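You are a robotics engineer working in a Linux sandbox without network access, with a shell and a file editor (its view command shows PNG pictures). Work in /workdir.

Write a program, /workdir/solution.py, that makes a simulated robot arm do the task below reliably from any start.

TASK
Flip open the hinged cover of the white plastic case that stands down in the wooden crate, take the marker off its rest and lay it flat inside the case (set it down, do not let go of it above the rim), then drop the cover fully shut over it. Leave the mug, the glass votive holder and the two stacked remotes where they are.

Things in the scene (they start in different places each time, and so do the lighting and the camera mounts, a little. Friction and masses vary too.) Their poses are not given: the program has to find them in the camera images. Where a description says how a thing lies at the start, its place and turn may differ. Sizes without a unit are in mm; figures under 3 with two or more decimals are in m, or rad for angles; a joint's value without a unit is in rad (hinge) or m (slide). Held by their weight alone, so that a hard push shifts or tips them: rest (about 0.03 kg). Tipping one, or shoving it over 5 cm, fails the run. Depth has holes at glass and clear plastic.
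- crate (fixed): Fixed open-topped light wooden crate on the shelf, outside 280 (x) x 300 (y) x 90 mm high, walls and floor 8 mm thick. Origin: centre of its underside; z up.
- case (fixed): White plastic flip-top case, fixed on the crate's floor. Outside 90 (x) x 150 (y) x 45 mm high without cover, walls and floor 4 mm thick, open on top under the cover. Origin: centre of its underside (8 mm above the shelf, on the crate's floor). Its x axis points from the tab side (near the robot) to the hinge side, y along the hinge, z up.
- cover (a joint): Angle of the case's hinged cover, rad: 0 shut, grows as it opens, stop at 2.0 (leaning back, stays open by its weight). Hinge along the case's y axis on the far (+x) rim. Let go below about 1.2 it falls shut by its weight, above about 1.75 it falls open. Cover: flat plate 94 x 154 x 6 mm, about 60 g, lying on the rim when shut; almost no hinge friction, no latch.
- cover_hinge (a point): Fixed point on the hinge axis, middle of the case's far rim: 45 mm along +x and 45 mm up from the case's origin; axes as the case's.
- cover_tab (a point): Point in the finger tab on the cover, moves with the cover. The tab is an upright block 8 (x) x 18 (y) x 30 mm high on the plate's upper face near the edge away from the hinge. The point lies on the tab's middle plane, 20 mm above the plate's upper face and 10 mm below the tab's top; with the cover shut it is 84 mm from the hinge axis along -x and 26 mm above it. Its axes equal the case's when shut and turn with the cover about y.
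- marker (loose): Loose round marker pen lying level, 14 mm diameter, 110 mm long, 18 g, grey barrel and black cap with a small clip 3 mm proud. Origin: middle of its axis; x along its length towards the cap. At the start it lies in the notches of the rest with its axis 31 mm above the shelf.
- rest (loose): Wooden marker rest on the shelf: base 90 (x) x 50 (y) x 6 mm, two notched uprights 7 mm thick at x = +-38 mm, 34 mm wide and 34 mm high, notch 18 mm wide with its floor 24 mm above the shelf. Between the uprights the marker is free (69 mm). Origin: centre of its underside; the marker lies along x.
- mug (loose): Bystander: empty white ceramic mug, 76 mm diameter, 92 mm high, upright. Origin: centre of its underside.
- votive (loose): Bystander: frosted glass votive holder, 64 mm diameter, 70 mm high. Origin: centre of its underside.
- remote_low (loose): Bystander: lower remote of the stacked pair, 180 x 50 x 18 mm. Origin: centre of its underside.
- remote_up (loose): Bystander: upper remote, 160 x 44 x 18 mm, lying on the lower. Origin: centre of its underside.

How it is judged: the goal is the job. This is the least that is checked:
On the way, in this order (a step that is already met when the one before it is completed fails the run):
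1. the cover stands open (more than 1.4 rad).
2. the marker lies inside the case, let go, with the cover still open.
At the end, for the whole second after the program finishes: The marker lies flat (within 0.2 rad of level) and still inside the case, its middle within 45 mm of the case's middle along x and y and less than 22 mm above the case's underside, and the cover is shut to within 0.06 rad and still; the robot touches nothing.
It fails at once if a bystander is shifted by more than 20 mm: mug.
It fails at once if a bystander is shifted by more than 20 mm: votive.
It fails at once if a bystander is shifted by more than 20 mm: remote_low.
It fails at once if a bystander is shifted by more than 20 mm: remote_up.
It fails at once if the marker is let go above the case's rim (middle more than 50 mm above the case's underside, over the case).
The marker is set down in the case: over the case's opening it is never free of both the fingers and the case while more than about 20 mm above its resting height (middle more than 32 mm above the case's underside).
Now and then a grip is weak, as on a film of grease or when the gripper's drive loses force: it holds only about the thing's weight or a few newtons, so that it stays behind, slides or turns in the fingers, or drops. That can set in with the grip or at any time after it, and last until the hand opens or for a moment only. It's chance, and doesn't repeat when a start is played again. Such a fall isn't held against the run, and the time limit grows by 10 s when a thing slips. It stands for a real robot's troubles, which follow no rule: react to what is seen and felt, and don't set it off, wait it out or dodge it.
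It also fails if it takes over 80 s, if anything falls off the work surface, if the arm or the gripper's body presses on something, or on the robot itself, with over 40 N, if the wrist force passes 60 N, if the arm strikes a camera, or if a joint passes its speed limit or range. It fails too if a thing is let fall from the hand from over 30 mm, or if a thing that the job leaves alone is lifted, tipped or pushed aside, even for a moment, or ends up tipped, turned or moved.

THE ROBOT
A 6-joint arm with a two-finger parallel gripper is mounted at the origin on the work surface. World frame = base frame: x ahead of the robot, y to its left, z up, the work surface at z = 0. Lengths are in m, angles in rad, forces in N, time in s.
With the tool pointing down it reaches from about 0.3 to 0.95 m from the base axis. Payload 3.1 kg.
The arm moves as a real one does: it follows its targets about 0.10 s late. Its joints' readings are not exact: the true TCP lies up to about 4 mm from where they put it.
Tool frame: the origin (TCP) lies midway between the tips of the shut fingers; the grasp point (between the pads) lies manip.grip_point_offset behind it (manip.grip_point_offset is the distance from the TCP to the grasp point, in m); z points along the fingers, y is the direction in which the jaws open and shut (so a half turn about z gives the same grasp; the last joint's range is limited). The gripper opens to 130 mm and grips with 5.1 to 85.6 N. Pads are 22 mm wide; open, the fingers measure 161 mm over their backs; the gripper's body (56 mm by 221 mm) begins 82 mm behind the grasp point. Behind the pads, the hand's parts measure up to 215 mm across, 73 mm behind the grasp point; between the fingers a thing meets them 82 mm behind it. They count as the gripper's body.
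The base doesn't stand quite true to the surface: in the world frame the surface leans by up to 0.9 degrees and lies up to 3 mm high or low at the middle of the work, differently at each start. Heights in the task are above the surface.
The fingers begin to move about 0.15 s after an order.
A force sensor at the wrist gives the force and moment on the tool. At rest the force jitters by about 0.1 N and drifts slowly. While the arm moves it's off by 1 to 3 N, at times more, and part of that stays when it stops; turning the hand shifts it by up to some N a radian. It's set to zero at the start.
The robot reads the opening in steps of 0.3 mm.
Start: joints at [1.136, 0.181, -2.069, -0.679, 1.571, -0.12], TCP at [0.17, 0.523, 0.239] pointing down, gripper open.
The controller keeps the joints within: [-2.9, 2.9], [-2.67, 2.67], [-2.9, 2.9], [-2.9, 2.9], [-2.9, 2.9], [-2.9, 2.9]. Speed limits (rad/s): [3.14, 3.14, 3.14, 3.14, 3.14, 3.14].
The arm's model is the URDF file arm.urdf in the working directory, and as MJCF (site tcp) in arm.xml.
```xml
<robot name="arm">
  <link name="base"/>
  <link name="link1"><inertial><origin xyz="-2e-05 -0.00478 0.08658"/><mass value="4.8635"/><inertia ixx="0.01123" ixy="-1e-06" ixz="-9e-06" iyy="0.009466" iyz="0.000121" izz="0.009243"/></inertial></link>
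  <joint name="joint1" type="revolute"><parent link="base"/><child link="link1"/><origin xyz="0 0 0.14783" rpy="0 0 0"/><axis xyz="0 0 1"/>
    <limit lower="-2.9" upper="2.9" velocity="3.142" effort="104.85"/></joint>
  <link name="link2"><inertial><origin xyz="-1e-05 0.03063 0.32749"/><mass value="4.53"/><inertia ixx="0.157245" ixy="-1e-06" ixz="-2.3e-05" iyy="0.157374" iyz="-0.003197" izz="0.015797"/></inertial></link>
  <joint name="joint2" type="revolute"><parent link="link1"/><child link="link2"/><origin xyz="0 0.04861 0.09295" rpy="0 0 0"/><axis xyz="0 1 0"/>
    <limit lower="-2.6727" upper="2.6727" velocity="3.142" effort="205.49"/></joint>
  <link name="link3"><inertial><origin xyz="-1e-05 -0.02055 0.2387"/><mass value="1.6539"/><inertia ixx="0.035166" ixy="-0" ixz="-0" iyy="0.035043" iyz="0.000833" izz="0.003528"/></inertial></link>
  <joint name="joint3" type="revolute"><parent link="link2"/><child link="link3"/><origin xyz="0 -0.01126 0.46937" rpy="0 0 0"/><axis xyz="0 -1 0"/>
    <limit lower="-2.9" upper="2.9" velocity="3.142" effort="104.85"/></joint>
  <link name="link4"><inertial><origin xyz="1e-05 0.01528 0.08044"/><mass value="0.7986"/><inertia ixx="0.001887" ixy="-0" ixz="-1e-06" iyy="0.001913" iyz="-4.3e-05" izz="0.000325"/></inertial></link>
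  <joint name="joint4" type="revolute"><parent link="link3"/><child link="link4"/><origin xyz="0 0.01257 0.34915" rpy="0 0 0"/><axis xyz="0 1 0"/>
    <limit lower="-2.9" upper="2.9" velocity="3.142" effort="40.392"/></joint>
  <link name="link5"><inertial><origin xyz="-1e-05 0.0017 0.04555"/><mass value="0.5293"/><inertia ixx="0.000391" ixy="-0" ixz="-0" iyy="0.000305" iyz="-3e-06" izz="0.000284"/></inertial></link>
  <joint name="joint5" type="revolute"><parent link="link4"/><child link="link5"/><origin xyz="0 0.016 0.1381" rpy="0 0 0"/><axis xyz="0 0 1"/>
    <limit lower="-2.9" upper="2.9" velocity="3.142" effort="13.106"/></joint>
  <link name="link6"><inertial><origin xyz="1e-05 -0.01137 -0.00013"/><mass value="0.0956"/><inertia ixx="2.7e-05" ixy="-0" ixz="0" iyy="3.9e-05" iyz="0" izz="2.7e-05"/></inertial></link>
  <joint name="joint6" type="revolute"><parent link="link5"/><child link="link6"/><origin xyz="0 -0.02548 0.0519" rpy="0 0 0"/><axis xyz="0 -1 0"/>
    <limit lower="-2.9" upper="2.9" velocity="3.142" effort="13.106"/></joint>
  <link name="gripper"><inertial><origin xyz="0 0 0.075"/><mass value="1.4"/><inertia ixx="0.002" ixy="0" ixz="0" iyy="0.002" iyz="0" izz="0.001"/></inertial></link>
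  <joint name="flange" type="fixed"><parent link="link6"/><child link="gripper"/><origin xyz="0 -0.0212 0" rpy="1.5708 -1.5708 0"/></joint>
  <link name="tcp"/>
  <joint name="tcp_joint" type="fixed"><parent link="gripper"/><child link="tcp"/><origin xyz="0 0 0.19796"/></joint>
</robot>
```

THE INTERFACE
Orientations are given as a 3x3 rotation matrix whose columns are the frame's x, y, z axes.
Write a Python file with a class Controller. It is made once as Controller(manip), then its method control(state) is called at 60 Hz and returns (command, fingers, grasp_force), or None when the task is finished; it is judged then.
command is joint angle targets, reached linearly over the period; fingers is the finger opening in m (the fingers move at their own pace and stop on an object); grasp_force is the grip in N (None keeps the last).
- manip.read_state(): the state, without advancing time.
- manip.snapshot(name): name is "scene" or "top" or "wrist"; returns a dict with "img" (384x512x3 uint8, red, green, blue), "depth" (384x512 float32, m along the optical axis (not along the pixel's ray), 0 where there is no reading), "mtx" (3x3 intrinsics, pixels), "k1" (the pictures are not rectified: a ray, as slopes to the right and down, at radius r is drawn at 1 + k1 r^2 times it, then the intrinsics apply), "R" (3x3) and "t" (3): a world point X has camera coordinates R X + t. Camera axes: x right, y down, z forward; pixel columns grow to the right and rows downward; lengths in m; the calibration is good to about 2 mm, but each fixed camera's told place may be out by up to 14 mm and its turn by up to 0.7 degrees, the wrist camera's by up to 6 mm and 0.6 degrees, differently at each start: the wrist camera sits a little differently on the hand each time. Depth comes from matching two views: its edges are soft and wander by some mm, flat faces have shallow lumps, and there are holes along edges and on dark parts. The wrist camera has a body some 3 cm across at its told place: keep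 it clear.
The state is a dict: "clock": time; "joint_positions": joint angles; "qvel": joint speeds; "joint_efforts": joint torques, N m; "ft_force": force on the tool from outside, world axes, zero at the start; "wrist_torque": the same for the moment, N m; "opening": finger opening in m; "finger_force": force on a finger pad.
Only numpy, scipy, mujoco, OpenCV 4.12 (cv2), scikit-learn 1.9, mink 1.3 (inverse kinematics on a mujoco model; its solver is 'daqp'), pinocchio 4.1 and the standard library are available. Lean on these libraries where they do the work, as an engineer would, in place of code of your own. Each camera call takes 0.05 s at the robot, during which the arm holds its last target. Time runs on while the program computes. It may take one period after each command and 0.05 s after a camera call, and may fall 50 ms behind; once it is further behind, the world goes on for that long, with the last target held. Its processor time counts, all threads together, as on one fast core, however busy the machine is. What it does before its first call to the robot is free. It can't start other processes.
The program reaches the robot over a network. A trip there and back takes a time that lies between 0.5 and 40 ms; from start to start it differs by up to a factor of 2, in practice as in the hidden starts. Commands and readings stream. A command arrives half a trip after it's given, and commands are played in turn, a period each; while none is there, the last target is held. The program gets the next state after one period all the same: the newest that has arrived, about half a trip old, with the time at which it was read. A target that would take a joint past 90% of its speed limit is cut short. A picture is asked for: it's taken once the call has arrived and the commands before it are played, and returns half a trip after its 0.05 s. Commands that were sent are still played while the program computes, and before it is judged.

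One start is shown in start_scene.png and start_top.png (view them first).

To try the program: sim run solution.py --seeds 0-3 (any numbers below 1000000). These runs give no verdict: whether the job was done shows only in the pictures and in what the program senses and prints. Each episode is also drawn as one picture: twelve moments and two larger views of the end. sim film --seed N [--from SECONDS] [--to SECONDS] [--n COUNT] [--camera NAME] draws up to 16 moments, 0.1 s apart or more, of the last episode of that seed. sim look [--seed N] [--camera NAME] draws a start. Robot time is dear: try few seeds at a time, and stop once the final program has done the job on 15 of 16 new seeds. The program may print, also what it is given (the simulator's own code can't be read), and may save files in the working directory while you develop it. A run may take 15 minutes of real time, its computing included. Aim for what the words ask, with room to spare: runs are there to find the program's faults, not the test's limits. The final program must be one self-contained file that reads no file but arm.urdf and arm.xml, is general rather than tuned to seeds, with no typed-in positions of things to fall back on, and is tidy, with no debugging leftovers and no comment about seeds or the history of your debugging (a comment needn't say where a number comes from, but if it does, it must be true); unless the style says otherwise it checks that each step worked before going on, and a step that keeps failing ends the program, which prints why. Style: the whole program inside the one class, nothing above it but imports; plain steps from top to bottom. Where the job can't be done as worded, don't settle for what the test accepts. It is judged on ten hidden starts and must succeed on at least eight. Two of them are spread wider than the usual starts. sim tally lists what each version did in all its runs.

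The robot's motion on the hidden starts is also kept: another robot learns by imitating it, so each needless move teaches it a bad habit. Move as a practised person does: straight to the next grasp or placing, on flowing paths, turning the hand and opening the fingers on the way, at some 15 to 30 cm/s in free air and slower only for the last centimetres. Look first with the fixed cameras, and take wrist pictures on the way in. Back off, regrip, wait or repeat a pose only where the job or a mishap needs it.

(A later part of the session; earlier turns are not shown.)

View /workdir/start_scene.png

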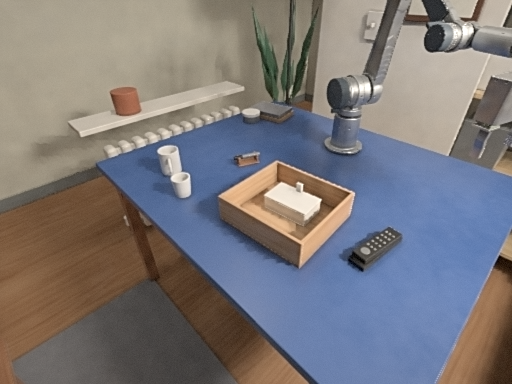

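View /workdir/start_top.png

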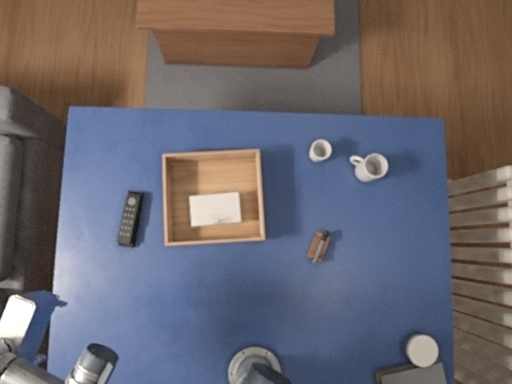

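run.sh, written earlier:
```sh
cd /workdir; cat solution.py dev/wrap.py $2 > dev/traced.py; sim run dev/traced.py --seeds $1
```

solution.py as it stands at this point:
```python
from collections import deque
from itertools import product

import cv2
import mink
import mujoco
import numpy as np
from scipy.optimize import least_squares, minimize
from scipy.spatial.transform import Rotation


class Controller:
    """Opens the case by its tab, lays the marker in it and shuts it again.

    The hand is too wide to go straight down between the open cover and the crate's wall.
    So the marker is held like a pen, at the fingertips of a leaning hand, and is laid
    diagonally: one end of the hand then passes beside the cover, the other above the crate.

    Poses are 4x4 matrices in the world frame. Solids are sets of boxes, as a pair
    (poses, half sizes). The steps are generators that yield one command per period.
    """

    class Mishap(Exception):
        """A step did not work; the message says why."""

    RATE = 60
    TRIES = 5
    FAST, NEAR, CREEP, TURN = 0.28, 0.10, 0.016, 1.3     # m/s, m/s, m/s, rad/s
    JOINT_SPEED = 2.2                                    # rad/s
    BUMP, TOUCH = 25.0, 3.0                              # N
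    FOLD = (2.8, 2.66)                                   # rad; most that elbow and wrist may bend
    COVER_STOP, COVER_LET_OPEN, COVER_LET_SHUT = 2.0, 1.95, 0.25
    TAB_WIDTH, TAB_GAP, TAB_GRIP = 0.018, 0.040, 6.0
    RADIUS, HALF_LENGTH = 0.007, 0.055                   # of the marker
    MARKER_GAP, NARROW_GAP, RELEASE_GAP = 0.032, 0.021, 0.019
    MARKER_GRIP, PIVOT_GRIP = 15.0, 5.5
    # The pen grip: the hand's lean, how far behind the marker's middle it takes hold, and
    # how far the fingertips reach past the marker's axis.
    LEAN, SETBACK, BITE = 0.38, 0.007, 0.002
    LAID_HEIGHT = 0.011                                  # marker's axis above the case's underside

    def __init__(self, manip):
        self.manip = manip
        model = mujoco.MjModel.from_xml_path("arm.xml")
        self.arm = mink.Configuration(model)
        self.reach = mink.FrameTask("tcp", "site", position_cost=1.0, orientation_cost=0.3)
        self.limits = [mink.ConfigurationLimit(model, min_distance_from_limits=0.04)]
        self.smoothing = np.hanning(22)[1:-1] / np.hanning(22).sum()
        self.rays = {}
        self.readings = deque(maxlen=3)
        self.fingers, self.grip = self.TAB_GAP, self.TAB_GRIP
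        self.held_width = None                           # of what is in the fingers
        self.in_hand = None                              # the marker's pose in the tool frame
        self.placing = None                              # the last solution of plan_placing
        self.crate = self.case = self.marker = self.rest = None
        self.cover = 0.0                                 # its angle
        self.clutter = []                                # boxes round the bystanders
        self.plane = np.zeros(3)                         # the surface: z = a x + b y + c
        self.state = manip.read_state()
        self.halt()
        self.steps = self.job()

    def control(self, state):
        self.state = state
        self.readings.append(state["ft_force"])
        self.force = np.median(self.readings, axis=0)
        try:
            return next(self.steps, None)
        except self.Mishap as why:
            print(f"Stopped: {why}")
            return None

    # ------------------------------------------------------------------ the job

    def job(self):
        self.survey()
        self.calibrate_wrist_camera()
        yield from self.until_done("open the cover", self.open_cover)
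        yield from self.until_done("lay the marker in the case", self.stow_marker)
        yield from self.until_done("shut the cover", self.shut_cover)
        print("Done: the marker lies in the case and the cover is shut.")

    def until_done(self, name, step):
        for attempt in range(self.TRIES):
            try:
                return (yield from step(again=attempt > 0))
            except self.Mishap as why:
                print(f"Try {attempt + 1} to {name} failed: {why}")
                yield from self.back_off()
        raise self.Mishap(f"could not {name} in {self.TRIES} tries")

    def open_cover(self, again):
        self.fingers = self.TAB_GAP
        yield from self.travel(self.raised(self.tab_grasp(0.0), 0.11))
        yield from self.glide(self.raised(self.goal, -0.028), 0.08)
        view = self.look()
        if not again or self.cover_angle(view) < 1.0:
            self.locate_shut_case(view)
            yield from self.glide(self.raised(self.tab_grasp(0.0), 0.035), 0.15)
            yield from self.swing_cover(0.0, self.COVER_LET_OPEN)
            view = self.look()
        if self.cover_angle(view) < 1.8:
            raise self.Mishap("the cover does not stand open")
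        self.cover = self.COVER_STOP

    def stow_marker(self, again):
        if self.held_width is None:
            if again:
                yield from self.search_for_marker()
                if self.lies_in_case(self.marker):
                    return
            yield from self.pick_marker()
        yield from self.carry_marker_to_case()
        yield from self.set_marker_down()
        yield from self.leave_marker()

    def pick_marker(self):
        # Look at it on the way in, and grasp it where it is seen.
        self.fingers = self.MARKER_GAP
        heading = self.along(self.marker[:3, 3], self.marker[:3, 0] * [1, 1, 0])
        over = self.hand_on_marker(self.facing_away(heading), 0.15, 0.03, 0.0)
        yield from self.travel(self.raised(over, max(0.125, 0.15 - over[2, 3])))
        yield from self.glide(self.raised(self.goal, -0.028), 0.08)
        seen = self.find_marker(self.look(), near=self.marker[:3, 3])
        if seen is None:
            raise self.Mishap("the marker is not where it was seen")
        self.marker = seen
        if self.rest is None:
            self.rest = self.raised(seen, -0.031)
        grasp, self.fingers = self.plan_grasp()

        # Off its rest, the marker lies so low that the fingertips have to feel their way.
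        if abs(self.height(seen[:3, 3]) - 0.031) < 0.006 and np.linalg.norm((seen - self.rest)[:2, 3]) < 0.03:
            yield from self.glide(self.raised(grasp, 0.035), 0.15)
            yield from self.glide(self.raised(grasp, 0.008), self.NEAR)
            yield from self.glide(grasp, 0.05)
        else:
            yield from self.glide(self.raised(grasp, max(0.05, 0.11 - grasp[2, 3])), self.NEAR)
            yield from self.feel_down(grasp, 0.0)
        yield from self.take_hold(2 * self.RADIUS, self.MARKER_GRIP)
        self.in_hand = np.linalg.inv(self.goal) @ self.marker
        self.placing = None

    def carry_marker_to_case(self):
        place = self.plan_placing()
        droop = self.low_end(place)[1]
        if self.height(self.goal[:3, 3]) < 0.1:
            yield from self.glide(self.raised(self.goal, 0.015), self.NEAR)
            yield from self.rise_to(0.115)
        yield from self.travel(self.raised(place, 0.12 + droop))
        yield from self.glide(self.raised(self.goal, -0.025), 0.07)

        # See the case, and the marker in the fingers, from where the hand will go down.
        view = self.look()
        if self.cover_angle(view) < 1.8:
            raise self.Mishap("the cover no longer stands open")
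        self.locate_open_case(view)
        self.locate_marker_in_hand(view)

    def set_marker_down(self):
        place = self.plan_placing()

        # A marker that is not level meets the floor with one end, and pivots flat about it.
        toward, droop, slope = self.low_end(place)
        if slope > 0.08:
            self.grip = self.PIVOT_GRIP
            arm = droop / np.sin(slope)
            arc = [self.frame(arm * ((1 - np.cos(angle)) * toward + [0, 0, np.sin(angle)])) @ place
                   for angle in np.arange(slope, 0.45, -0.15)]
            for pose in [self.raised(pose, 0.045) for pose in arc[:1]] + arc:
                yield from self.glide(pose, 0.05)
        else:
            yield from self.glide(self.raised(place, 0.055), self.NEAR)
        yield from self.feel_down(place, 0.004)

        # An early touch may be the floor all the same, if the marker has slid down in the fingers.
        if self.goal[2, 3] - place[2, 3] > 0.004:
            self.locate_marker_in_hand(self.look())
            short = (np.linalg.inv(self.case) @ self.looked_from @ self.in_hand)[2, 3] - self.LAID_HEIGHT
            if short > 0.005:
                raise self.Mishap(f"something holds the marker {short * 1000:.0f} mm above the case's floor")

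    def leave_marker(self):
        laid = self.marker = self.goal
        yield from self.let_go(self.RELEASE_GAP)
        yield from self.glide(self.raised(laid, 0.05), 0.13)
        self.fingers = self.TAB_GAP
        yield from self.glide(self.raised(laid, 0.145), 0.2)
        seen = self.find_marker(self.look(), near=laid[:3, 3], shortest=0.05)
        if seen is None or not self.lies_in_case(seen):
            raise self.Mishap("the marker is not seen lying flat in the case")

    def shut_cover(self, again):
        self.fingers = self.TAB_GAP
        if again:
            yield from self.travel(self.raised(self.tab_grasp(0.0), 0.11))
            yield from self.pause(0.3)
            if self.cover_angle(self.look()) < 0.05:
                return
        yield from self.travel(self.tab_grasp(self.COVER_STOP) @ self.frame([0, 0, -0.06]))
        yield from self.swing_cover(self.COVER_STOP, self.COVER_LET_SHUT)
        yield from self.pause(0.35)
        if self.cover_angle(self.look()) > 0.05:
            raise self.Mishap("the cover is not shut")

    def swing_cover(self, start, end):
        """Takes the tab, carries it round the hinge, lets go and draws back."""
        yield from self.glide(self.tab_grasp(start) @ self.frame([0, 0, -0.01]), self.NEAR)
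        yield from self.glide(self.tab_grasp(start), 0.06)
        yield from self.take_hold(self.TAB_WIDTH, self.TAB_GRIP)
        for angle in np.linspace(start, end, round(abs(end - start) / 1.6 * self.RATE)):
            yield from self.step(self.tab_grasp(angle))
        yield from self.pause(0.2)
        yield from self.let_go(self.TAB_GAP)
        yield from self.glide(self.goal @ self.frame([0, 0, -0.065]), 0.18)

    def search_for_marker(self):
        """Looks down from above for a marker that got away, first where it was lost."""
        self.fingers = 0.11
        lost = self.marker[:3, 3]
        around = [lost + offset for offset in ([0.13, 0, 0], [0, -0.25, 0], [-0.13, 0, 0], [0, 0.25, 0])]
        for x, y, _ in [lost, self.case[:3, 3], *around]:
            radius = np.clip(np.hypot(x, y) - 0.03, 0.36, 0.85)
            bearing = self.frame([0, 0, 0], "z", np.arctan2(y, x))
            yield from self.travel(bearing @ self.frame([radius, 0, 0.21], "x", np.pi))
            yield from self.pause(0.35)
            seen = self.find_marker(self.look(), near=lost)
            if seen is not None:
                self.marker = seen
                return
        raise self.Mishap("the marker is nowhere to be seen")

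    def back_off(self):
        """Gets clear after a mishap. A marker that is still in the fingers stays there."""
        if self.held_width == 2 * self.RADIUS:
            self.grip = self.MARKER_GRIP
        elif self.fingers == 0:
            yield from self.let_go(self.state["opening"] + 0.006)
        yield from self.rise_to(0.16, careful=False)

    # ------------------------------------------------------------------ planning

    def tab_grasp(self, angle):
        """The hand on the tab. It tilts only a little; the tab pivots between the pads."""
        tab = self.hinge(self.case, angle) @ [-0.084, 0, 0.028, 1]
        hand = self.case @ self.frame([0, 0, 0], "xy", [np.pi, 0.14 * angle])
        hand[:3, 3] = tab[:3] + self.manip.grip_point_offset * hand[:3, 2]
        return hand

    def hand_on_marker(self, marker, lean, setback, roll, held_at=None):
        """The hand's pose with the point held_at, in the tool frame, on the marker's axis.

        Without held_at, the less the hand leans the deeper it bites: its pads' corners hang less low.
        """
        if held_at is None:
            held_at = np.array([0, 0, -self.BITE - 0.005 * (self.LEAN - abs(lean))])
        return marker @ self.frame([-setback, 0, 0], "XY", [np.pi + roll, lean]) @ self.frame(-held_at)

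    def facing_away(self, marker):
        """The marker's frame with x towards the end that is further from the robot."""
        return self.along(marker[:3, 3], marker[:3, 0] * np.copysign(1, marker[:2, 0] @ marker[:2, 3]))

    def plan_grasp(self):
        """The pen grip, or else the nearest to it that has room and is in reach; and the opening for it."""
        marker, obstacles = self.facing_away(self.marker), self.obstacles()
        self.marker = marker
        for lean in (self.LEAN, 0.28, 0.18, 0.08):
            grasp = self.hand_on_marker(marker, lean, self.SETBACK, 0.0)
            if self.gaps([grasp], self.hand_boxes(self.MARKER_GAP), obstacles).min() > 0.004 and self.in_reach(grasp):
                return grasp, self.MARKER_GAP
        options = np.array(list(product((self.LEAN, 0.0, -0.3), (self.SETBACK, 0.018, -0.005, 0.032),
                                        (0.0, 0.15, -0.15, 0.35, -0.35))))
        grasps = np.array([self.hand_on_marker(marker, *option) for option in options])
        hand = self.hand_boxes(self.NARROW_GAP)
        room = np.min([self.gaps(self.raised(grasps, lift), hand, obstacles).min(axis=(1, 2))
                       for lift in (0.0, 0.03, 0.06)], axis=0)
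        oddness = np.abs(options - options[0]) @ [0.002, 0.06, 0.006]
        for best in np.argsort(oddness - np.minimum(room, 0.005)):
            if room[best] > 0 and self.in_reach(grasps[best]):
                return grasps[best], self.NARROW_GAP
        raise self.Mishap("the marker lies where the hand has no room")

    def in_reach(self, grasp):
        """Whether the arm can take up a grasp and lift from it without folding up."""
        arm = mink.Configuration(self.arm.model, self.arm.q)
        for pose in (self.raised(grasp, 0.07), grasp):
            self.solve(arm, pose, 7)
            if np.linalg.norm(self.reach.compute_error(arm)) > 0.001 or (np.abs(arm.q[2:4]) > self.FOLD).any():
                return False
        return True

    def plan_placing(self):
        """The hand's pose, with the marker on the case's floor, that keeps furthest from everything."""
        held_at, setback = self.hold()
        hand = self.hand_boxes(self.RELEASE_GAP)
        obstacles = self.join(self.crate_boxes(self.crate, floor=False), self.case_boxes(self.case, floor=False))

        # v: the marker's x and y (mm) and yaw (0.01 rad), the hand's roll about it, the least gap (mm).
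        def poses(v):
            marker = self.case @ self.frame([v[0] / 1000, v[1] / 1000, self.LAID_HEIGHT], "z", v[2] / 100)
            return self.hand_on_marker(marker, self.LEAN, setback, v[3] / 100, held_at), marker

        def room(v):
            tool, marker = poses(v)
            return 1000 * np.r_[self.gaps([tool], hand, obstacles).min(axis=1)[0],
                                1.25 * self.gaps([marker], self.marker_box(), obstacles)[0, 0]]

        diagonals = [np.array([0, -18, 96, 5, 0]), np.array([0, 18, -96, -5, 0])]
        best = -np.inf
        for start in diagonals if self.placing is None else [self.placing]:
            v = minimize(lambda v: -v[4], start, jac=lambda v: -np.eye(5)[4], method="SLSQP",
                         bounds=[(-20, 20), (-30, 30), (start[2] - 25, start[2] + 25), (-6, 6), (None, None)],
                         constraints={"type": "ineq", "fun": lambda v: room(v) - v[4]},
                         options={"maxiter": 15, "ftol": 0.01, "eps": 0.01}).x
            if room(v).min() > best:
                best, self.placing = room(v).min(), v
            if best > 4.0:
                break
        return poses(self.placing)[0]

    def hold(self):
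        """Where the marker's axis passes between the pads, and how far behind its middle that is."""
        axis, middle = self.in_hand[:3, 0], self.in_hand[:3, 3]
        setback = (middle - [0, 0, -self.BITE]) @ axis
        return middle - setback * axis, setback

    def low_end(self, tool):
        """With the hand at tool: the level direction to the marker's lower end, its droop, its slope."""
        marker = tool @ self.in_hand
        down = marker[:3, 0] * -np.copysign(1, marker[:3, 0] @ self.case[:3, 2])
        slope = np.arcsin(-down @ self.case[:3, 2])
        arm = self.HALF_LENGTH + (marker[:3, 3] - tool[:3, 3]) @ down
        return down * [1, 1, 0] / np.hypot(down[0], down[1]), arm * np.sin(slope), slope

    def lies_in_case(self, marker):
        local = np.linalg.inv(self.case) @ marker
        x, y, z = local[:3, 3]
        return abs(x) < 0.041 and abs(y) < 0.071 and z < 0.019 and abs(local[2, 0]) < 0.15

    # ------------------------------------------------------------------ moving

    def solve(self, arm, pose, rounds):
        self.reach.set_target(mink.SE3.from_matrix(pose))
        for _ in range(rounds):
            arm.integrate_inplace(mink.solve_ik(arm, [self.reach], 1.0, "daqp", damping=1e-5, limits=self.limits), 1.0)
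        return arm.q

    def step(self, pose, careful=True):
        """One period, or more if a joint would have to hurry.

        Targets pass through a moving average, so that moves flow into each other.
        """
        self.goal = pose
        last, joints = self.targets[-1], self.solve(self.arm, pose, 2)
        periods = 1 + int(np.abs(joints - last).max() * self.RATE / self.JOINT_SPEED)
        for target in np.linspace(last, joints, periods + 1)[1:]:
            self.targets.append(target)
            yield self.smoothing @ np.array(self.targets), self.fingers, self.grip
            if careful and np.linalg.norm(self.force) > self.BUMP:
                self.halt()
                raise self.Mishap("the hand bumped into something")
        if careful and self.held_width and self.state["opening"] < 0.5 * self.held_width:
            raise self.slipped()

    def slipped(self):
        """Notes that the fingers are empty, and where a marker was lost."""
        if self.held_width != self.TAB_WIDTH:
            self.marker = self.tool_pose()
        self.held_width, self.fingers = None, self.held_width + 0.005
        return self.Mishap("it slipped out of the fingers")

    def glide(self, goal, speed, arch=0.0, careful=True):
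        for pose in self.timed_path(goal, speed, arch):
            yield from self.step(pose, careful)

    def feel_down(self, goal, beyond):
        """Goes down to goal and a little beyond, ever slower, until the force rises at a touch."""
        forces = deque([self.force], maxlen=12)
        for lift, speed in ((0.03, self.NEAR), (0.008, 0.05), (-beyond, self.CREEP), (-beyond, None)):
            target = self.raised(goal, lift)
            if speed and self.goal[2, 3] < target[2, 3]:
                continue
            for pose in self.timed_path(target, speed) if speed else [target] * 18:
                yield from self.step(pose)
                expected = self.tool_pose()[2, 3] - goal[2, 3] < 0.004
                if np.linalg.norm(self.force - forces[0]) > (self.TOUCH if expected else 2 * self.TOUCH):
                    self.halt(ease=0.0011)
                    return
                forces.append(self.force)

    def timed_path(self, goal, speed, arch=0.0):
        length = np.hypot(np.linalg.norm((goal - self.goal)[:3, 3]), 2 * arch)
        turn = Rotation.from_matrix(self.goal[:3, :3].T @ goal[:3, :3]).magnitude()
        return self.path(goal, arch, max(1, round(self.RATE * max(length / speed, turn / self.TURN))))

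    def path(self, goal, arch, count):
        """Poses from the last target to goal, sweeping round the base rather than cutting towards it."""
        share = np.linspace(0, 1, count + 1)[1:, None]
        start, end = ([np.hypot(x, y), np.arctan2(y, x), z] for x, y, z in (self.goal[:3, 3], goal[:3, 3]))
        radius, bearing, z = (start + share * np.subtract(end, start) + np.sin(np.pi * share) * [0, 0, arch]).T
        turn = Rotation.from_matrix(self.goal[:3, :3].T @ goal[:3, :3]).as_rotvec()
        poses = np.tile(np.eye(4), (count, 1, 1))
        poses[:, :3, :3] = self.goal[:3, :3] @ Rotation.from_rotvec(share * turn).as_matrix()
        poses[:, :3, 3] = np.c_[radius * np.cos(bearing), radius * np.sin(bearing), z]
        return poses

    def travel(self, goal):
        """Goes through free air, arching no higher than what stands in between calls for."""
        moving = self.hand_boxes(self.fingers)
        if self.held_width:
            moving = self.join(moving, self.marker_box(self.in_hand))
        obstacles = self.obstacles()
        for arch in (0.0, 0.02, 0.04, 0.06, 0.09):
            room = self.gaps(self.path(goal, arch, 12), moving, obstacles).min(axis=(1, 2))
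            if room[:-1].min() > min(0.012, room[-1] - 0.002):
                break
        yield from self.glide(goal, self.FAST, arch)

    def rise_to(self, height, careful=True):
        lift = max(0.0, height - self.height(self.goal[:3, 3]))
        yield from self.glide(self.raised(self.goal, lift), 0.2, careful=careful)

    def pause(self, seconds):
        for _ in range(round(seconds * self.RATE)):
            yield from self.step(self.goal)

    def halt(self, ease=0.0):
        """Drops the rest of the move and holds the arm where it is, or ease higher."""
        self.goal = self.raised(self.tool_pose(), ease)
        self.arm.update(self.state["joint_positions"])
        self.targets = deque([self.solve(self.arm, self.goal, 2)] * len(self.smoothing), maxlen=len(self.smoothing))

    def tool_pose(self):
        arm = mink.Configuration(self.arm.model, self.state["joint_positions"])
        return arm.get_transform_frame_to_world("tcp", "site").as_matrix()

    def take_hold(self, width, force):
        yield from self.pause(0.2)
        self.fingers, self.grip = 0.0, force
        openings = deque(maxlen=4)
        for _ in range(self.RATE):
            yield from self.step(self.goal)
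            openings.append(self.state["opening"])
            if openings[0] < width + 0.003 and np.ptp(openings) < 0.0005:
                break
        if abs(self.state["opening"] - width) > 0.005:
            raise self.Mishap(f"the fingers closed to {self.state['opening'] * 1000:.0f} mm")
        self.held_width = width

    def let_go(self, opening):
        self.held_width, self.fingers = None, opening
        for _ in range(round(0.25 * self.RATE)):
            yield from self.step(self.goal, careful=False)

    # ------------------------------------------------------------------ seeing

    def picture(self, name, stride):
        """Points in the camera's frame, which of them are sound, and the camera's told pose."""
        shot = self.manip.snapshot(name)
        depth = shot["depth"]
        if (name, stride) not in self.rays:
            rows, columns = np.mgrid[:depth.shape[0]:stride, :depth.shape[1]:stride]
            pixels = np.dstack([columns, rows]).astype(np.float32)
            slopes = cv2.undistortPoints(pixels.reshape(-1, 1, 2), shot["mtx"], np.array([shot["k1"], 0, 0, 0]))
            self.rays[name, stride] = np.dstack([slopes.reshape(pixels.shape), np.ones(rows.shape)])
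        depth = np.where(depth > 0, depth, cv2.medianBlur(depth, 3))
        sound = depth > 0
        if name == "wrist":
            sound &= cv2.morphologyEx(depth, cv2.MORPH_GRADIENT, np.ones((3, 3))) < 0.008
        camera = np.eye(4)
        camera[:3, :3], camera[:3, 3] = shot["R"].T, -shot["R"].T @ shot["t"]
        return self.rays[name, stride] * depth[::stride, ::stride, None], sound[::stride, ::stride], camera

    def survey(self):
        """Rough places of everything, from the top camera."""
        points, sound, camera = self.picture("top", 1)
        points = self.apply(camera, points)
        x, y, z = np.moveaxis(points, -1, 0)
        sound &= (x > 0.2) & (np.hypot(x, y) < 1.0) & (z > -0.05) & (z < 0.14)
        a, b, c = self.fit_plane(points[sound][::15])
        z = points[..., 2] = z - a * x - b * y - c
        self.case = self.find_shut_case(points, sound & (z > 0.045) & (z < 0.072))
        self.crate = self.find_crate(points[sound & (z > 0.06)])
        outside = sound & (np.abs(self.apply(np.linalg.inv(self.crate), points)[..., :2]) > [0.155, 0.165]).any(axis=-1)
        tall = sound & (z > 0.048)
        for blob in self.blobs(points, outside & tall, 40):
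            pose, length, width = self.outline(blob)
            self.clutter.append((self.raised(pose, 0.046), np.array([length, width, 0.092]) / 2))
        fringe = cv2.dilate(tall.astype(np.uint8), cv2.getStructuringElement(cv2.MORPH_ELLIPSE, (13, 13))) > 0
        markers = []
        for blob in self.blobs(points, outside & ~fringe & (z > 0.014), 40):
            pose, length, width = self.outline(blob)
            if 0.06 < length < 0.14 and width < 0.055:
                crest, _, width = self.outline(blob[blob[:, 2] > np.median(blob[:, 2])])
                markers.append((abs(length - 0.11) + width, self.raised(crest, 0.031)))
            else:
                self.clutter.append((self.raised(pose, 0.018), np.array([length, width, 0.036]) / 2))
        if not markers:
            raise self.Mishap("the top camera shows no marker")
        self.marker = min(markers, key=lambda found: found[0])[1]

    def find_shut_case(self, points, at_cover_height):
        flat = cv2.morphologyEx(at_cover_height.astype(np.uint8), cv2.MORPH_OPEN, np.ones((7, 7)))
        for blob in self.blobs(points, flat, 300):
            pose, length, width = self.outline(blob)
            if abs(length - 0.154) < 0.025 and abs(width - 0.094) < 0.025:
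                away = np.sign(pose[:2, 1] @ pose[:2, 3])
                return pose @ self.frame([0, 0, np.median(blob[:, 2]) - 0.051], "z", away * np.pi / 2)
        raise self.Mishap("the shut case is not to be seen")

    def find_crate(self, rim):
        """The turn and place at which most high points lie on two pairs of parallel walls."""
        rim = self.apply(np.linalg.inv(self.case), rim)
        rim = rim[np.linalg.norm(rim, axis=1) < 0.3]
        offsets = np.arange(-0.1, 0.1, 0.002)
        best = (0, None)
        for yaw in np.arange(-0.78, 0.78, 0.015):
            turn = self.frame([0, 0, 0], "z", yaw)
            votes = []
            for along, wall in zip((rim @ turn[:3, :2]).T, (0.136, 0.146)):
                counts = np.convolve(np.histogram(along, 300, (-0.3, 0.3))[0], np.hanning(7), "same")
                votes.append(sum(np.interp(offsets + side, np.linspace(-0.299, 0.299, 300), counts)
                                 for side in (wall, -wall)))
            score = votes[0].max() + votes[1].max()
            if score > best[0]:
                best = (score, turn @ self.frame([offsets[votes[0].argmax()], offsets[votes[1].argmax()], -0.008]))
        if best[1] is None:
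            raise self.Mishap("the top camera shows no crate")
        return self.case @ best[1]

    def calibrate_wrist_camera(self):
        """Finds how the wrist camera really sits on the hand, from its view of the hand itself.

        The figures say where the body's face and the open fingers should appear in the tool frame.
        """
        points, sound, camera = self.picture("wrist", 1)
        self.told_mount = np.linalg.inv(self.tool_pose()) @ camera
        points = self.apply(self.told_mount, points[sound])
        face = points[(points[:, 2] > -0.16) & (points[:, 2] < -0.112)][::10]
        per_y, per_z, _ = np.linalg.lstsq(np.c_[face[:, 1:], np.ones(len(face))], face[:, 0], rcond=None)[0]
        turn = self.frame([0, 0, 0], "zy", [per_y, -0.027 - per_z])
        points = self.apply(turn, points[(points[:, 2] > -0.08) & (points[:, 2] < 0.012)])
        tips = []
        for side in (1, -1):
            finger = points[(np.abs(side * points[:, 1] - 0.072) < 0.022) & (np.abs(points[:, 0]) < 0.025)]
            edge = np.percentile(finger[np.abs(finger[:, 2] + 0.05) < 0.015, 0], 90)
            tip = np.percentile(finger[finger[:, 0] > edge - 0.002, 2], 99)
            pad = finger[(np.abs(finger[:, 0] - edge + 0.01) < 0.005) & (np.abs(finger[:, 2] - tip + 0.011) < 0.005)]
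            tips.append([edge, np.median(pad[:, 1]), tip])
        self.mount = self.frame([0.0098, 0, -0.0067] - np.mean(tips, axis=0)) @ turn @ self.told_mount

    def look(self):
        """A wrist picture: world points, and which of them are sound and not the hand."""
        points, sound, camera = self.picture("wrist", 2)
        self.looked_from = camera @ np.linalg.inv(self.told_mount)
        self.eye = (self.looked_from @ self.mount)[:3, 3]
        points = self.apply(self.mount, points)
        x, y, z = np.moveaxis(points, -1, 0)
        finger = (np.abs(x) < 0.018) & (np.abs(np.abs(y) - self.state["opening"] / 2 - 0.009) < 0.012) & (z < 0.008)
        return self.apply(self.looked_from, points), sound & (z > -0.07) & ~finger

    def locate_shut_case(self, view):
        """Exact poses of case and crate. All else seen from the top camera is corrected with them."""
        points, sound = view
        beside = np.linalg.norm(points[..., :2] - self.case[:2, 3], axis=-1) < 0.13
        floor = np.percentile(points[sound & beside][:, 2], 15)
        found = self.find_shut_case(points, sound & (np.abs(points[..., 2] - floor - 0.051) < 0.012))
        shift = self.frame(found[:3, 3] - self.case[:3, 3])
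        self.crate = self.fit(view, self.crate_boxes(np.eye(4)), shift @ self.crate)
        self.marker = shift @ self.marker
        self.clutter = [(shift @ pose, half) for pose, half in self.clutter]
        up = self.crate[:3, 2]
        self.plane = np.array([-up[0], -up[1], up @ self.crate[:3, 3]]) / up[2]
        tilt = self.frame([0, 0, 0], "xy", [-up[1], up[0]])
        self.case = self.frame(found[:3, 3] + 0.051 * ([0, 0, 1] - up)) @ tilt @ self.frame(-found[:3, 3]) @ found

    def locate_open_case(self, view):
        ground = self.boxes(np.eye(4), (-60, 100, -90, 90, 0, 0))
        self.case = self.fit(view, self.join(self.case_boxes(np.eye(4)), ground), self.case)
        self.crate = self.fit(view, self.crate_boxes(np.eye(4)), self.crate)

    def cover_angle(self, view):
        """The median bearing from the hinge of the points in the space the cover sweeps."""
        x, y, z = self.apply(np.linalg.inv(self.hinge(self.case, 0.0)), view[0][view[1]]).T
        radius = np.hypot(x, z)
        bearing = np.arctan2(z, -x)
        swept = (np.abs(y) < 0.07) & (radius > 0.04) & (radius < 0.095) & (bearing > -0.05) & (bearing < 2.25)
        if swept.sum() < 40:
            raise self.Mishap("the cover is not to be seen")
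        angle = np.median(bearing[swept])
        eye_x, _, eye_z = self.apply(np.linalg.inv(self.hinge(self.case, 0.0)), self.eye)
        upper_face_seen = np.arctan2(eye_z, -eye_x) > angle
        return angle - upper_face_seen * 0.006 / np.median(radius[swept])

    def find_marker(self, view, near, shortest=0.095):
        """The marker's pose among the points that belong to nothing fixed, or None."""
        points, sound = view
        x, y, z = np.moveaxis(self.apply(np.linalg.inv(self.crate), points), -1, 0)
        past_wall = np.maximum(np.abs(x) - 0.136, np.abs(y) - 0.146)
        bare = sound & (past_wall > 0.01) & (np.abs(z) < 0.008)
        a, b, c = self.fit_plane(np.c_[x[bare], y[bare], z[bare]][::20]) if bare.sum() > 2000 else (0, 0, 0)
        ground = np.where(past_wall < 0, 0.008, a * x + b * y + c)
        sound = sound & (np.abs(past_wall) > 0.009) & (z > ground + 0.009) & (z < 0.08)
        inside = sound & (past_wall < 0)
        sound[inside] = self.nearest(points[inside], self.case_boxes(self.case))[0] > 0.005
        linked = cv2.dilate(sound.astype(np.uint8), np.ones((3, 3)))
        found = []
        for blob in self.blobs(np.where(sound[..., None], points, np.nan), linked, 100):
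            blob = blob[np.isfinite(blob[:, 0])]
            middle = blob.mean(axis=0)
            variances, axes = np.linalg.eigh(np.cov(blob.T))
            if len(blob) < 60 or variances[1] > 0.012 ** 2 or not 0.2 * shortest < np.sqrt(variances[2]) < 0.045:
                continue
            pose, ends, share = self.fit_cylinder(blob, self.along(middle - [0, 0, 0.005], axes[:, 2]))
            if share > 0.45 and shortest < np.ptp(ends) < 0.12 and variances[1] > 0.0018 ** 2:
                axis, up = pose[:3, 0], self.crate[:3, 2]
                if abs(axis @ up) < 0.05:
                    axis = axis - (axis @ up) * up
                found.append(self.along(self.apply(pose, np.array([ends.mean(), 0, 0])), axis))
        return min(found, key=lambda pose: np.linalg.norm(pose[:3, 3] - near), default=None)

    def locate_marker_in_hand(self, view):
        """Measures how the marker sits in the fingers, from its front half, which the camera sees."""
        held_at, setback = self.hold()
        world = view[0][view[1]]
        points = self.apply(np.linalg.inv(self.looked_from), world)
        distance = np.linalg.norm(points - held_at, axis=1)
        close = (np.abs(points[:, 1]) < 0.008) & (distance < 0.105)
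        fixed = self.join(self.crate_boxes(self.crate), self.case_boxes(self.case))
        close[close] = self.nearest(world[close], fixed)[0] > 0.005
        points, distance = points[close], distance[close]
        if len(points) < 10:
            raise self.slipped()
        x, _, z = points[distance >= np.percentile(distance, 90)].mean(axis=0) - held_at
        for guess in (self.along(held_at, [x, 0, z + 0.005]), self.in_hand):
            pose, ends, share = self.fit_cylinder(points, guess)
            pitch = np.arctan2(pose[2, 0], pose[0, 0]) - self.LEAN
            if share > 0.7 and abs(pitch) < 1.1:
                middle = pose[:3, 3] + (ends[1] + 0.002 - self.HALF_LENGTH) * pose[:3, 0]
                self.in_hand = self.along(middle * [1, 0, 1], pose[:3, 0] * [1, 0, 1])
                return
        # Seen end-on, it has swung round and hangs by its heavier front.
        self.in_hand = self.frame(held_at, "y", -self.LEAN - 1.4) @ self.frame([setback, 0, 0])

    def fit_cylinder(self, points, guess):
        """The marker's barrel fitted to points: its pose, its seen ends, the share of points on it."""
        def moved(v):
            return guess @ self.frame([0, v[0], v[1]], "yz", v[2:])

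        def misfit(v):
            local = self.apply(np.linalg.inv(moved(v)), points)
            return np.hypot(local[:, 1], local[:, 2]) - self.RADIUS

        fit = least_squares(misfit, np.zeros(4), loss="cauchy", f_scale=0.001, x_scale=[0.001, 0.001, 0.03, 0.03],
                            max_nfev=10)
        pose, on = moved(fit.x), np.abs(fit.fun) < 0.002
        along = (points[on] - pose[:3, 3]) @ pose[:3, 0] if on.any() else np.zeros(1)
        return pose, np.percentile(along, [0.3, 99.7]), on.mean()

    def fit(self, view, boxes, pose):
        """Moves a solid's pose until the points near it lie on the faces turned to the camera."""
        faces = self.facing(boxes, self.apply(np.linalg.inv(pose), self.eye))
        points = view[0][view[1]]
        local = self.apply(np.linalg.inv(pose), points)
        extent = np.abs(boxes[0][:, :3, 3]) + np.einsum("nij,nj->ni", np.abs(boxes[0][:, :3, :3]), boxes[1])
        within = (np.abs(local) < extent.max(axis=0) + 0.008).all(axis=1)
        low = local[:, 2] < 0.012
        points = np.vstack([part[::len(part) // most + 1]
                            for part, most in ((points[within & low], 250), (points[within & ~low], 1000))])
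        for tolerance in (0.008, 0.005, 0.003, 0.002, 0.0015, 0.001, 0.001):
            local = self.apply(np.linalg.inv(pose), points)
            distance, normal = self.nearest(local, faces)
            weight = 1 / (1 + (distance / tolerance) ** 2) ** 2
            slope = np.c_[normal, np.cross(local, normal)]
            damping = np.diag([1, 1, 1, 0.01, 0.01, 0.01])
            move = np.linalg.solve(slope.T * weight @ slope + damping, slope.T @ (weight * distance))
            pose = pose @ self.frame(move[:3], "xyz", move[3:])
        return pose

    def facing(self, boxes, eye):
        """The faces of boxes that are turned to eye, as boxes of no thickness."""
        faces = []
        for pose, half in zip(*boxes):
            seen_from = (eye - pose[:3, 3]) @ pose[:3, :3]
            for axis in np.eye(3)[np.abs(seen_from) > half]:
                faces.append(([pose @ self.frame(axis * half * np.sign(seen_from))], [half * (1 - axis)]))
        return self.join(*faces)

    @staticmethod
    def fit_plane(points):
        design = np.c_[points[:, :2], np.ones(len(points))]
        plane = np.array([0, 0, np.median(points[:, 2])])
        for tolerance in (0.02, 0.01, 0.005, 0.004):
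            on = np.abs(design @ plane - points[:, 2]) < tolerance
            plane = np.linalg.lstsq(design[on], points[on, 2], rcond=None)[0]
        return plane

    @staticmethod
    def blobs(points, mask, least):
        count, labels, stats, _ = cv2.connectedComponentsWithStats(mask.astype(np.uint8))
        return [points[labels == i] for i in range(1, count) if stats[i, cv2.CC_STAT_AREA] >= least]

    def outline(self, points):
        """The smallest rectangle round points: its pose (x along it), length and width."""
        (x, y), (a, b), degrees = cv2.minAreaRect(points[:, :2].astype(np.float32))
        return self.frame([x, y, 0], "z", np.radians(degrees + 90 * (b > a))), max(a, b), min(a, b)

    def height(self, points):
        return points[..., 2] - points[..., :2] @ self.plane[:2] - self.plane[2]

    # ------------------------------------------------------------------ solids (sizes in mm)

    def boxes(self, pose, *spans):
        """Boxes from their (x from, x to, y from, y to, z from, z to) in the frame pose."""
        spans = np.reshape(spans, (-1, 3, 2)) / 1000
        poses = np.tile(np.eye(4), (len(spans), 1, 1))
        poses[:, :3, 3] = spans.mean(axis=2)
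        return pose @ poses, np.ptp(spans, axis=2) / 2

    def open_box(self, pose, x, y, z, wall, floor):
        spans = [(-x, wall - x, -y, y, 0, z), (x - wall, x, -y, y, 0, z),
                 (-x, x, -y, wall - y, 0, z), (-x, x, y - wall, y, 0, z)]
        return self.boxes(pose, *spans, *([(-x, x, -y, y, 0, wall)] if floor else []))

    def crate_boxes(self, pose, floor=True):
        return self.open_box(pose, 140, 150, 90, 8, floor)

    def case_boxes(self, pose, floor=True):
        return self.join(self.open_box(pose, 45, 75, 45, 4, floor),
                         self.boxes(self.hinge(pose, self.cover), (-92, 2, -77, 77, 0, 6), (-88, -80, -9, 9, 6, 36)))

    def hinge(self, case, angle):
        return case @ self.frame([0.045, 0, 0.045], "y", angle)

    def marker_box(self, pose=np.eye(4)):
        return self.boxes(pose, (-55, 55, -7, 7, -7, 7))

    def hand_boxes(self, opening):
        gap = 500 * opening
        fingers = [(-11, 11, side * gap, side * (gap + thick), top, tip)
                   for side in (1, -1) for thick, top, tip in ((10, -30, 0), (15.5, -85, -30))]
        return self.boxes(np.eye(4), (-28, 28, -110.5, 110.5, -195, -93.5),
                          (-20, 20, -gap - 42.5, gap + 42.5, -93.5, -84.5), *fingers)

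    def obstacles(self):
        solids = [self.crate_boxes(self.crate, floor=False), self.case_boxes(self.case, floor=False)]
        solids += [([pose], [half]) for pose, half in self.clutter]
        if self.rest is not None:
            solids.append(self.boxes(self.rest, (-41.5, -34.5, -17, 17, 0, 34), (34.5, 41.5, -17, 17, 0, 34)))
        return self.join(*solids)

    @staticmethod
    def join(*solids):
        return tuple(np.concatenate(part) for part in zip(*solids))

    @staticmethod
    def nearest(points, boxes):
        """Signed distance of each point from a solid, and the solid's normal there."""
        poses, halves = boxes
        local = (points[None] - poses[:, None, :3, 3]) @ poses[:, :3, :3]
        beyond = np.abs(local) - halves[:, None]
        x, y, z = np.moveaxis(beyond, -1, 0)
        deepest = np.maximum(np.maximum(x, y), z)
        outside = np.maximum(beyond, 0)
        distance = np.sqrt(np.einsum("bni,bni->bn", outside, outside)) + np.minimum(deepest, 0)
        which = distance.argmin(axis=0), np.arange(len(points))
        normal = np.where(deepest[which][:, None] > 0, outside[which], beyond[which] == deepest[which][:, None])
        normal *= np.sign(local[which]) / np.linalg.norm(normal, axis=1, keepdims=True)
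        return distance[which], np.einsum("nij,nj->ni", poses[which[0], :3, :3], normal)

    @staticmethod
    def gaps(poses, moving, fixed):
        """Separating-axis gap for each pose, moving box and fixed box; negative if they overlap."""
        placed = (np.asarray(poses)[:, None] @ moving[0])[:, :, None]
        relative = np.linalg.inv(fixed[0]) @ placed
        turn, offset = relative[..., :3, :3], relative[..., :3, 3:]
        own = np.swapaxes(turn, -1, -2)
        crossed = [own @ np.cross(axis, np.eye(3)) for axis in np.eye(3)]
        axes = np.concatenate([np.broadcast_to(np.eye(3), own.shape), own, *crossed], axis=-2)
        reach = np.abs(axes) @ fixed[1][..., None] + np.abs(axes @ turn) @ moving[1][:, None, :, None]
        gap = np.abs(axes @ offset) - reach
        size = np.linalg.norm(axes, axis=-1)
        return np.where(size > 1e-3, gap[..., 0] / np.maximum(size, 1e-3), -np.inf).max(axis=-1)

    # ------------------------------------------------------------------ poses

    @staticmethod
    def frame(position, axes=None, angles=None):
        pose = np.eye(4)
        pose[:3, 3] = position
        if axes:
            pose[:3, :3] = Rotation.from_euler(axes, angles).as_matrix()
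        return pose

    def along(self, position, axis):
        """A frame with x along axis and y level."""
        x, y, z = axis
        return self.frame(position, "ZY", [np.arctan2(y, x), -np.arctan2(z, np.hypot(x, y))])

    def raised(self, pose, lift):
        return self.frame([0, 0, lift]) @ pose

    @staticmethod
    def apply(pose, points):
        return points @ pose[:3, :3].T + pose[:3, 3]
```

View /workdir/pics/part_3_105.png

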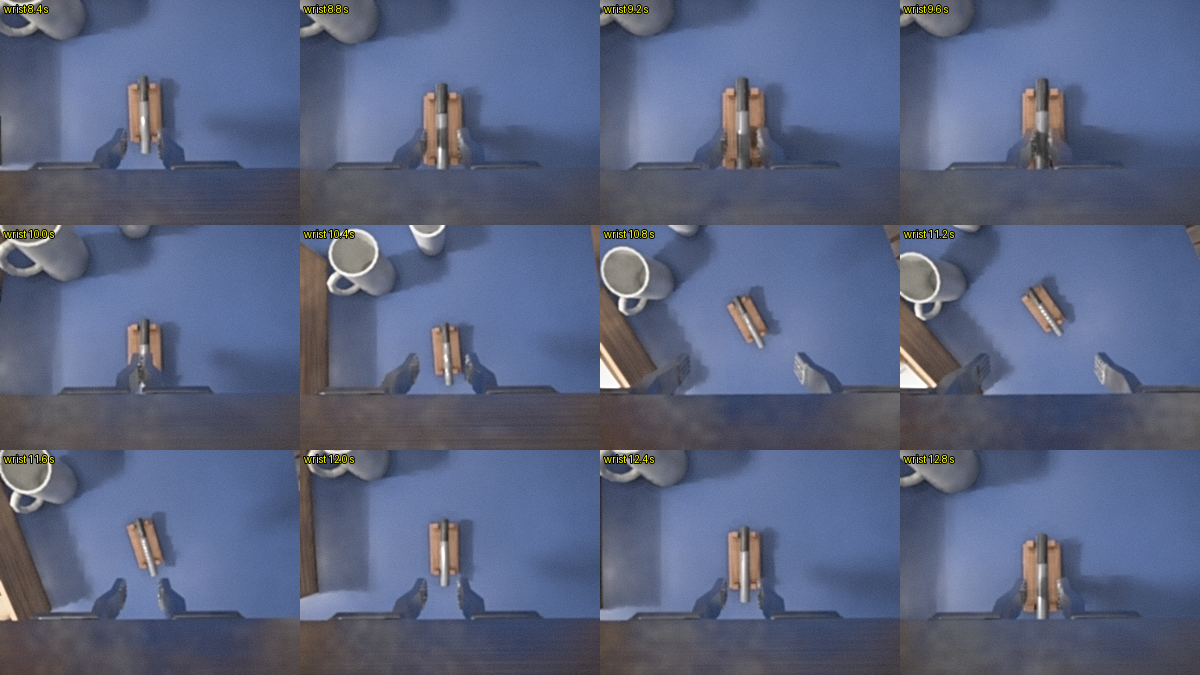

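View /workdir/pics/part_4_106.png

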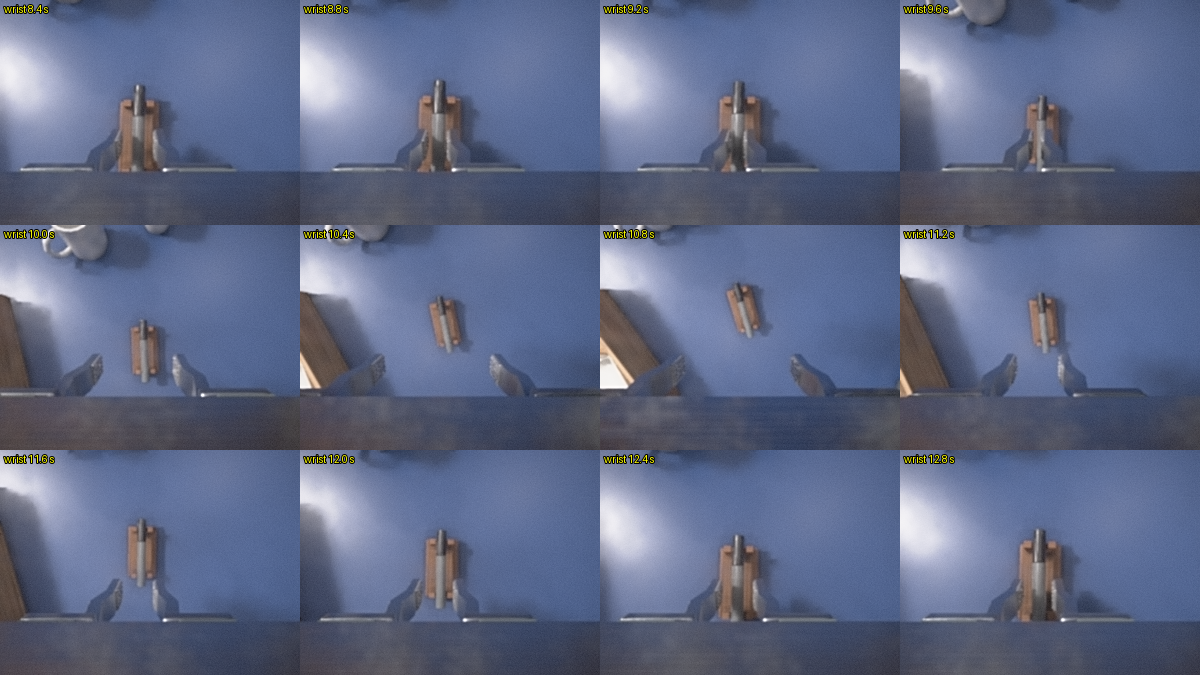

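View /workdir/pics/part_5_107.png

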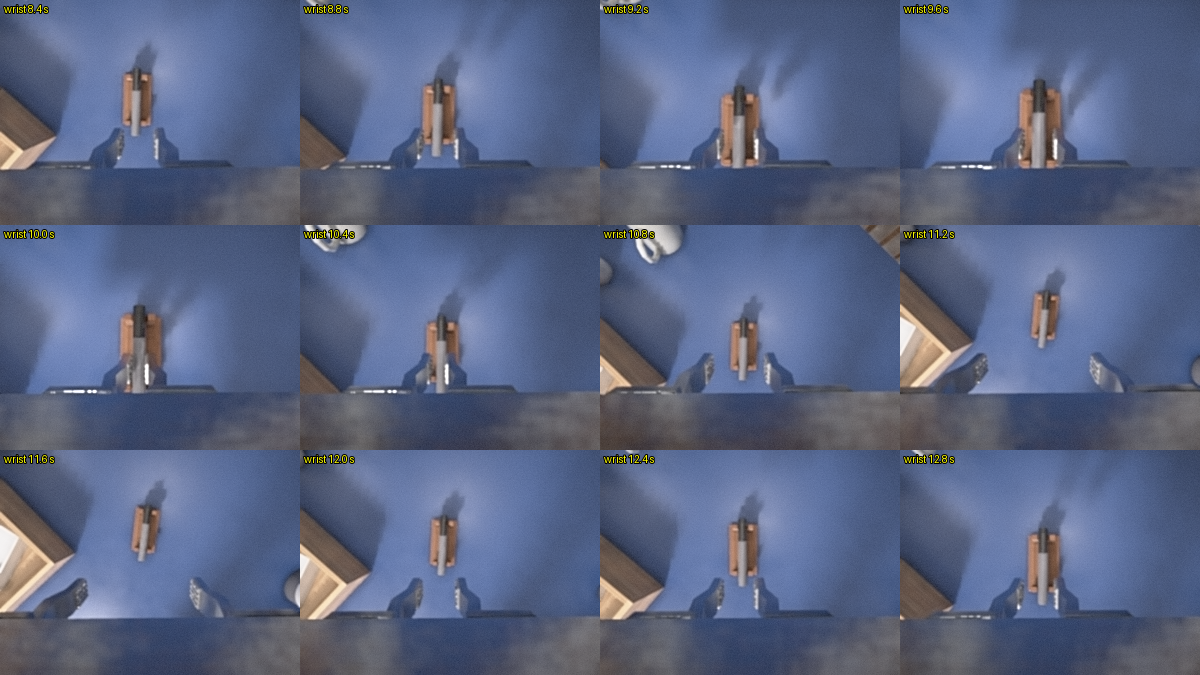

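```bash
cd /workdir; python - <<'E'
s=open('solution.py').read()
def rep(a,b):
    global s
    assert s.count(a)==1,a
    s=s.replace(a,b)
rep("""            if again:
                yield from self.search_for_marker()
                if self.lies_in_case(self.marker):
                    return
            yield from self.pick_marker()
""","""            if self.marker_lost:
                yield from self.search_for_marker()
            if not self.lies_in_case(self.marker):
                yield from self.approach_marker()
            if again and self.lies_in_case(self.marker):
                return
            yield from self.pick_marker()
""")
rep("""    def pick_marker(self):
        # Look at it on the way in, and grasp it where it is seen.
""","""    def approach_marker(self):
""")
rep("""        if seen is None:
            raise self.Mishap("the marker is not where it was seen")
""","""        if seen is None:
            self.marker_lost = True
            raise self.Mishap("the marker is not where it was seen")
""")
rep("""            self.rest = self.raised(seen, -0.031)
        grasp, self.fingers = self.plan_grasp()

        # Off its rest, the marker lies so low that the fingertips have to feel their way.
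        if abs(self.height(seen[:3, 3]) - 0.031) < 0.006 and np.linalg.norm((seen - self.rest)[:2, 3]) < 0.03:
""","""            self.rest = self.raised(seen, -self.RESTING_HEIGHT)

    def pick_marker(self):
        grasp, self.fingers = self.plan_grasp()

        # Off its rest, the marker lies so low that the fingertips have to feel their way.
        x, y, z = (self.marker - self.rest)[:3, 3]
        if np.hypot(x, y) < 0.03 and abs(z - self.RESTING_HEIGHT) < 0.005:
""")
rep("self.raised(crest, 0.031)","self.raised(crest, self.RESTING_HEIGHT)")
rep("    LAID_HEIGHT =","    RESTING_HEIGHT = 0.031                               # marker's axis above the rest's underside\n    LAID_HEIGHT =")
rep("""        laid = self.marker = self.goal
""","""        laid = self.goal
        self.marker, self.marker_lost = laid, True
""")
rep("""            raise self.Mishap("the marker is not seen lying flat in the case")
""","""            raise self.Mishap("the marker is not seen lying flat in the case")
        self.marker, self.marker_lost = seen, False
""")
rep("""                self.marker = seen
                return
""","""                self.marker, self.marker_lost = seen, False
                return
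""")
rep("""        \"\"\"Notes that the fingers are empty, and where a marker was lost.\"\"\"
        if self.held_width != self.TAB_WIDTH:
            self.marker = self.tool_pose()
""","""        \"\"\"Notes that the fingers are empty, and where a marker was lost unless it just stayed behind.\"\"\"
        here = self.tool_pose()
        if self.held_width != self.TAB_WIDTH and np.linalg.norm((here - self.marker)[:3, 3]) > 0.07:
            self.marker, self.marker_lost = here, True
""")
rep("        self.cover = 0.0                                 # its angle\n","        self.marker_lost = False\n        self.cover = 0.0                                 # its angle\n")
rep("self.rise_to(0.16, careful=False)","self.rise_to(0.155, careful=False)")
open('solution.py','w').write(s)
E
sh dev/run.sh 105-107 | grep -v -e ' fit ' -e slow
```

```text
seed 105: ran (20.54 s)
  peaks (forces smoothed over 0.04 s; joint_speed as a share of its limit): {'wrist_N': 11.08, 'joint_speed': 0.44}
  printed:
    6.02 cover 2.016
    7.88 marker (array([ 495.8, -332.6,   31.4, -179.4,    0.8,    0. ]), np.float64(31.0), 'in case', array([ -32.4, -359.7,   23. ,  179.5,    0. ,    0. ]))
    9.36 placing [  0.7  17.7 -97.8  -6.    4.7]
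    11.57 cover 2.015
    11.57 in hand [6.5 0.  0.6] -0.38 -> [ 6.7 -0.   0.7] -0.362
    11.57 placing [  0.7  17.6 -97.9  -6.    4.7]
    13.53 felt at 1.2
    14.62 marker (array([523.4,  44.7,  18.5, 125.5,   0.3,  -0.4]), np.float64(18.4), 'in case', array([  0.9,  16.8,  11.1, 124.5,  -0.1,  -0.3]))
    19.07 cover 0.018
    Done: the marker lies in the case and the cover is shut.
    data/r_19425934.pkl
seed 106: ran (20.1 s)
  peaks (forces smoothed over 0.04 s; joint_speed as a share of its limit): {'wrist_N': 11.32, 'joint_speed': 0.56}
  printed:
    5.63 cover 2.014
    7.38 marker (array([ 444.3, -240.3,   24.7,  167.2,   -0.1,    0. ]), np.float64(32.9), 'in case', array([  38.5, -352.5,   25.2,  175.6,    0.1,    1. ]))
    8.89 placing [  0.7  17.7 -97.8  -6.    4.7]
    11.09 cover 2.010
    11.09 in hand [ 6.5 -0.   0.6] -0.38 -> [ 3.7 -0.   2.9] -0.46
    11.09 placing [  0.3  17.9 -97.1  -5.9   4.7]
    13.10 felt at 0.1
    14.20 marker (array([463.1, 131.7,  15.8, 115.2,   0.2,  -0.3]), np.float64(18.0), 'in case', array([  1.3,  18.3,  10.8, 124.8,   0.7,   0.4]))
    18.64 cover 0.010
    Done: the marker lies in the case and the cover is shut.
    data/r_19427340.pkl
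seed 107: ran (20.72 s)
  peaks (forces smoothed over 0.04 s; joint_speed as a share of its limit): {'wrist_N': 10.29, 'joint_speed': 0.6}
  printed:
    6.33 cover 2.000
    8.25 marker (array([ 397.3, -296.7,   29.4,  136. ,    0.5,   -0.5]), np.float64(31.7), 'in case', array([-233.2, -212.9,   23.6,  117.6,   -0.4,   -0.2]))
    9.73 placing [  0.7  17.7 -97.8  -6.    4.7]
    11.75 cover 2.015
    11.75 in hand [ 6.5 -0.   0.6] -0.38 -> [ 6.3 -0.   0.5] -0.367
    11.75 placing [  0.6  17.7 -97.6  -6.    4.8]
    13.69 felt at 1.5
    14.79 marker (array([549.2,  -3.1,  14.7, 141.3,   0.3,  -0.3]), np.float64(18.7), 'in case', array([  1.3,  18.6,  10.8, 123.4,   0. ,   0.2]))
    19.24 cover 0.014
    Done: the marker lies in the case and the cover is shut.
    data/r_19419311.pkl
seed 105 drawn, picture: /workdir/pics/film_39_105.png
seed 106 drawn, picture: /workdir/pics/film_39_106.png
seed 107 drawn, picture: /workdir/pics/film_39_107.png
3 run
```

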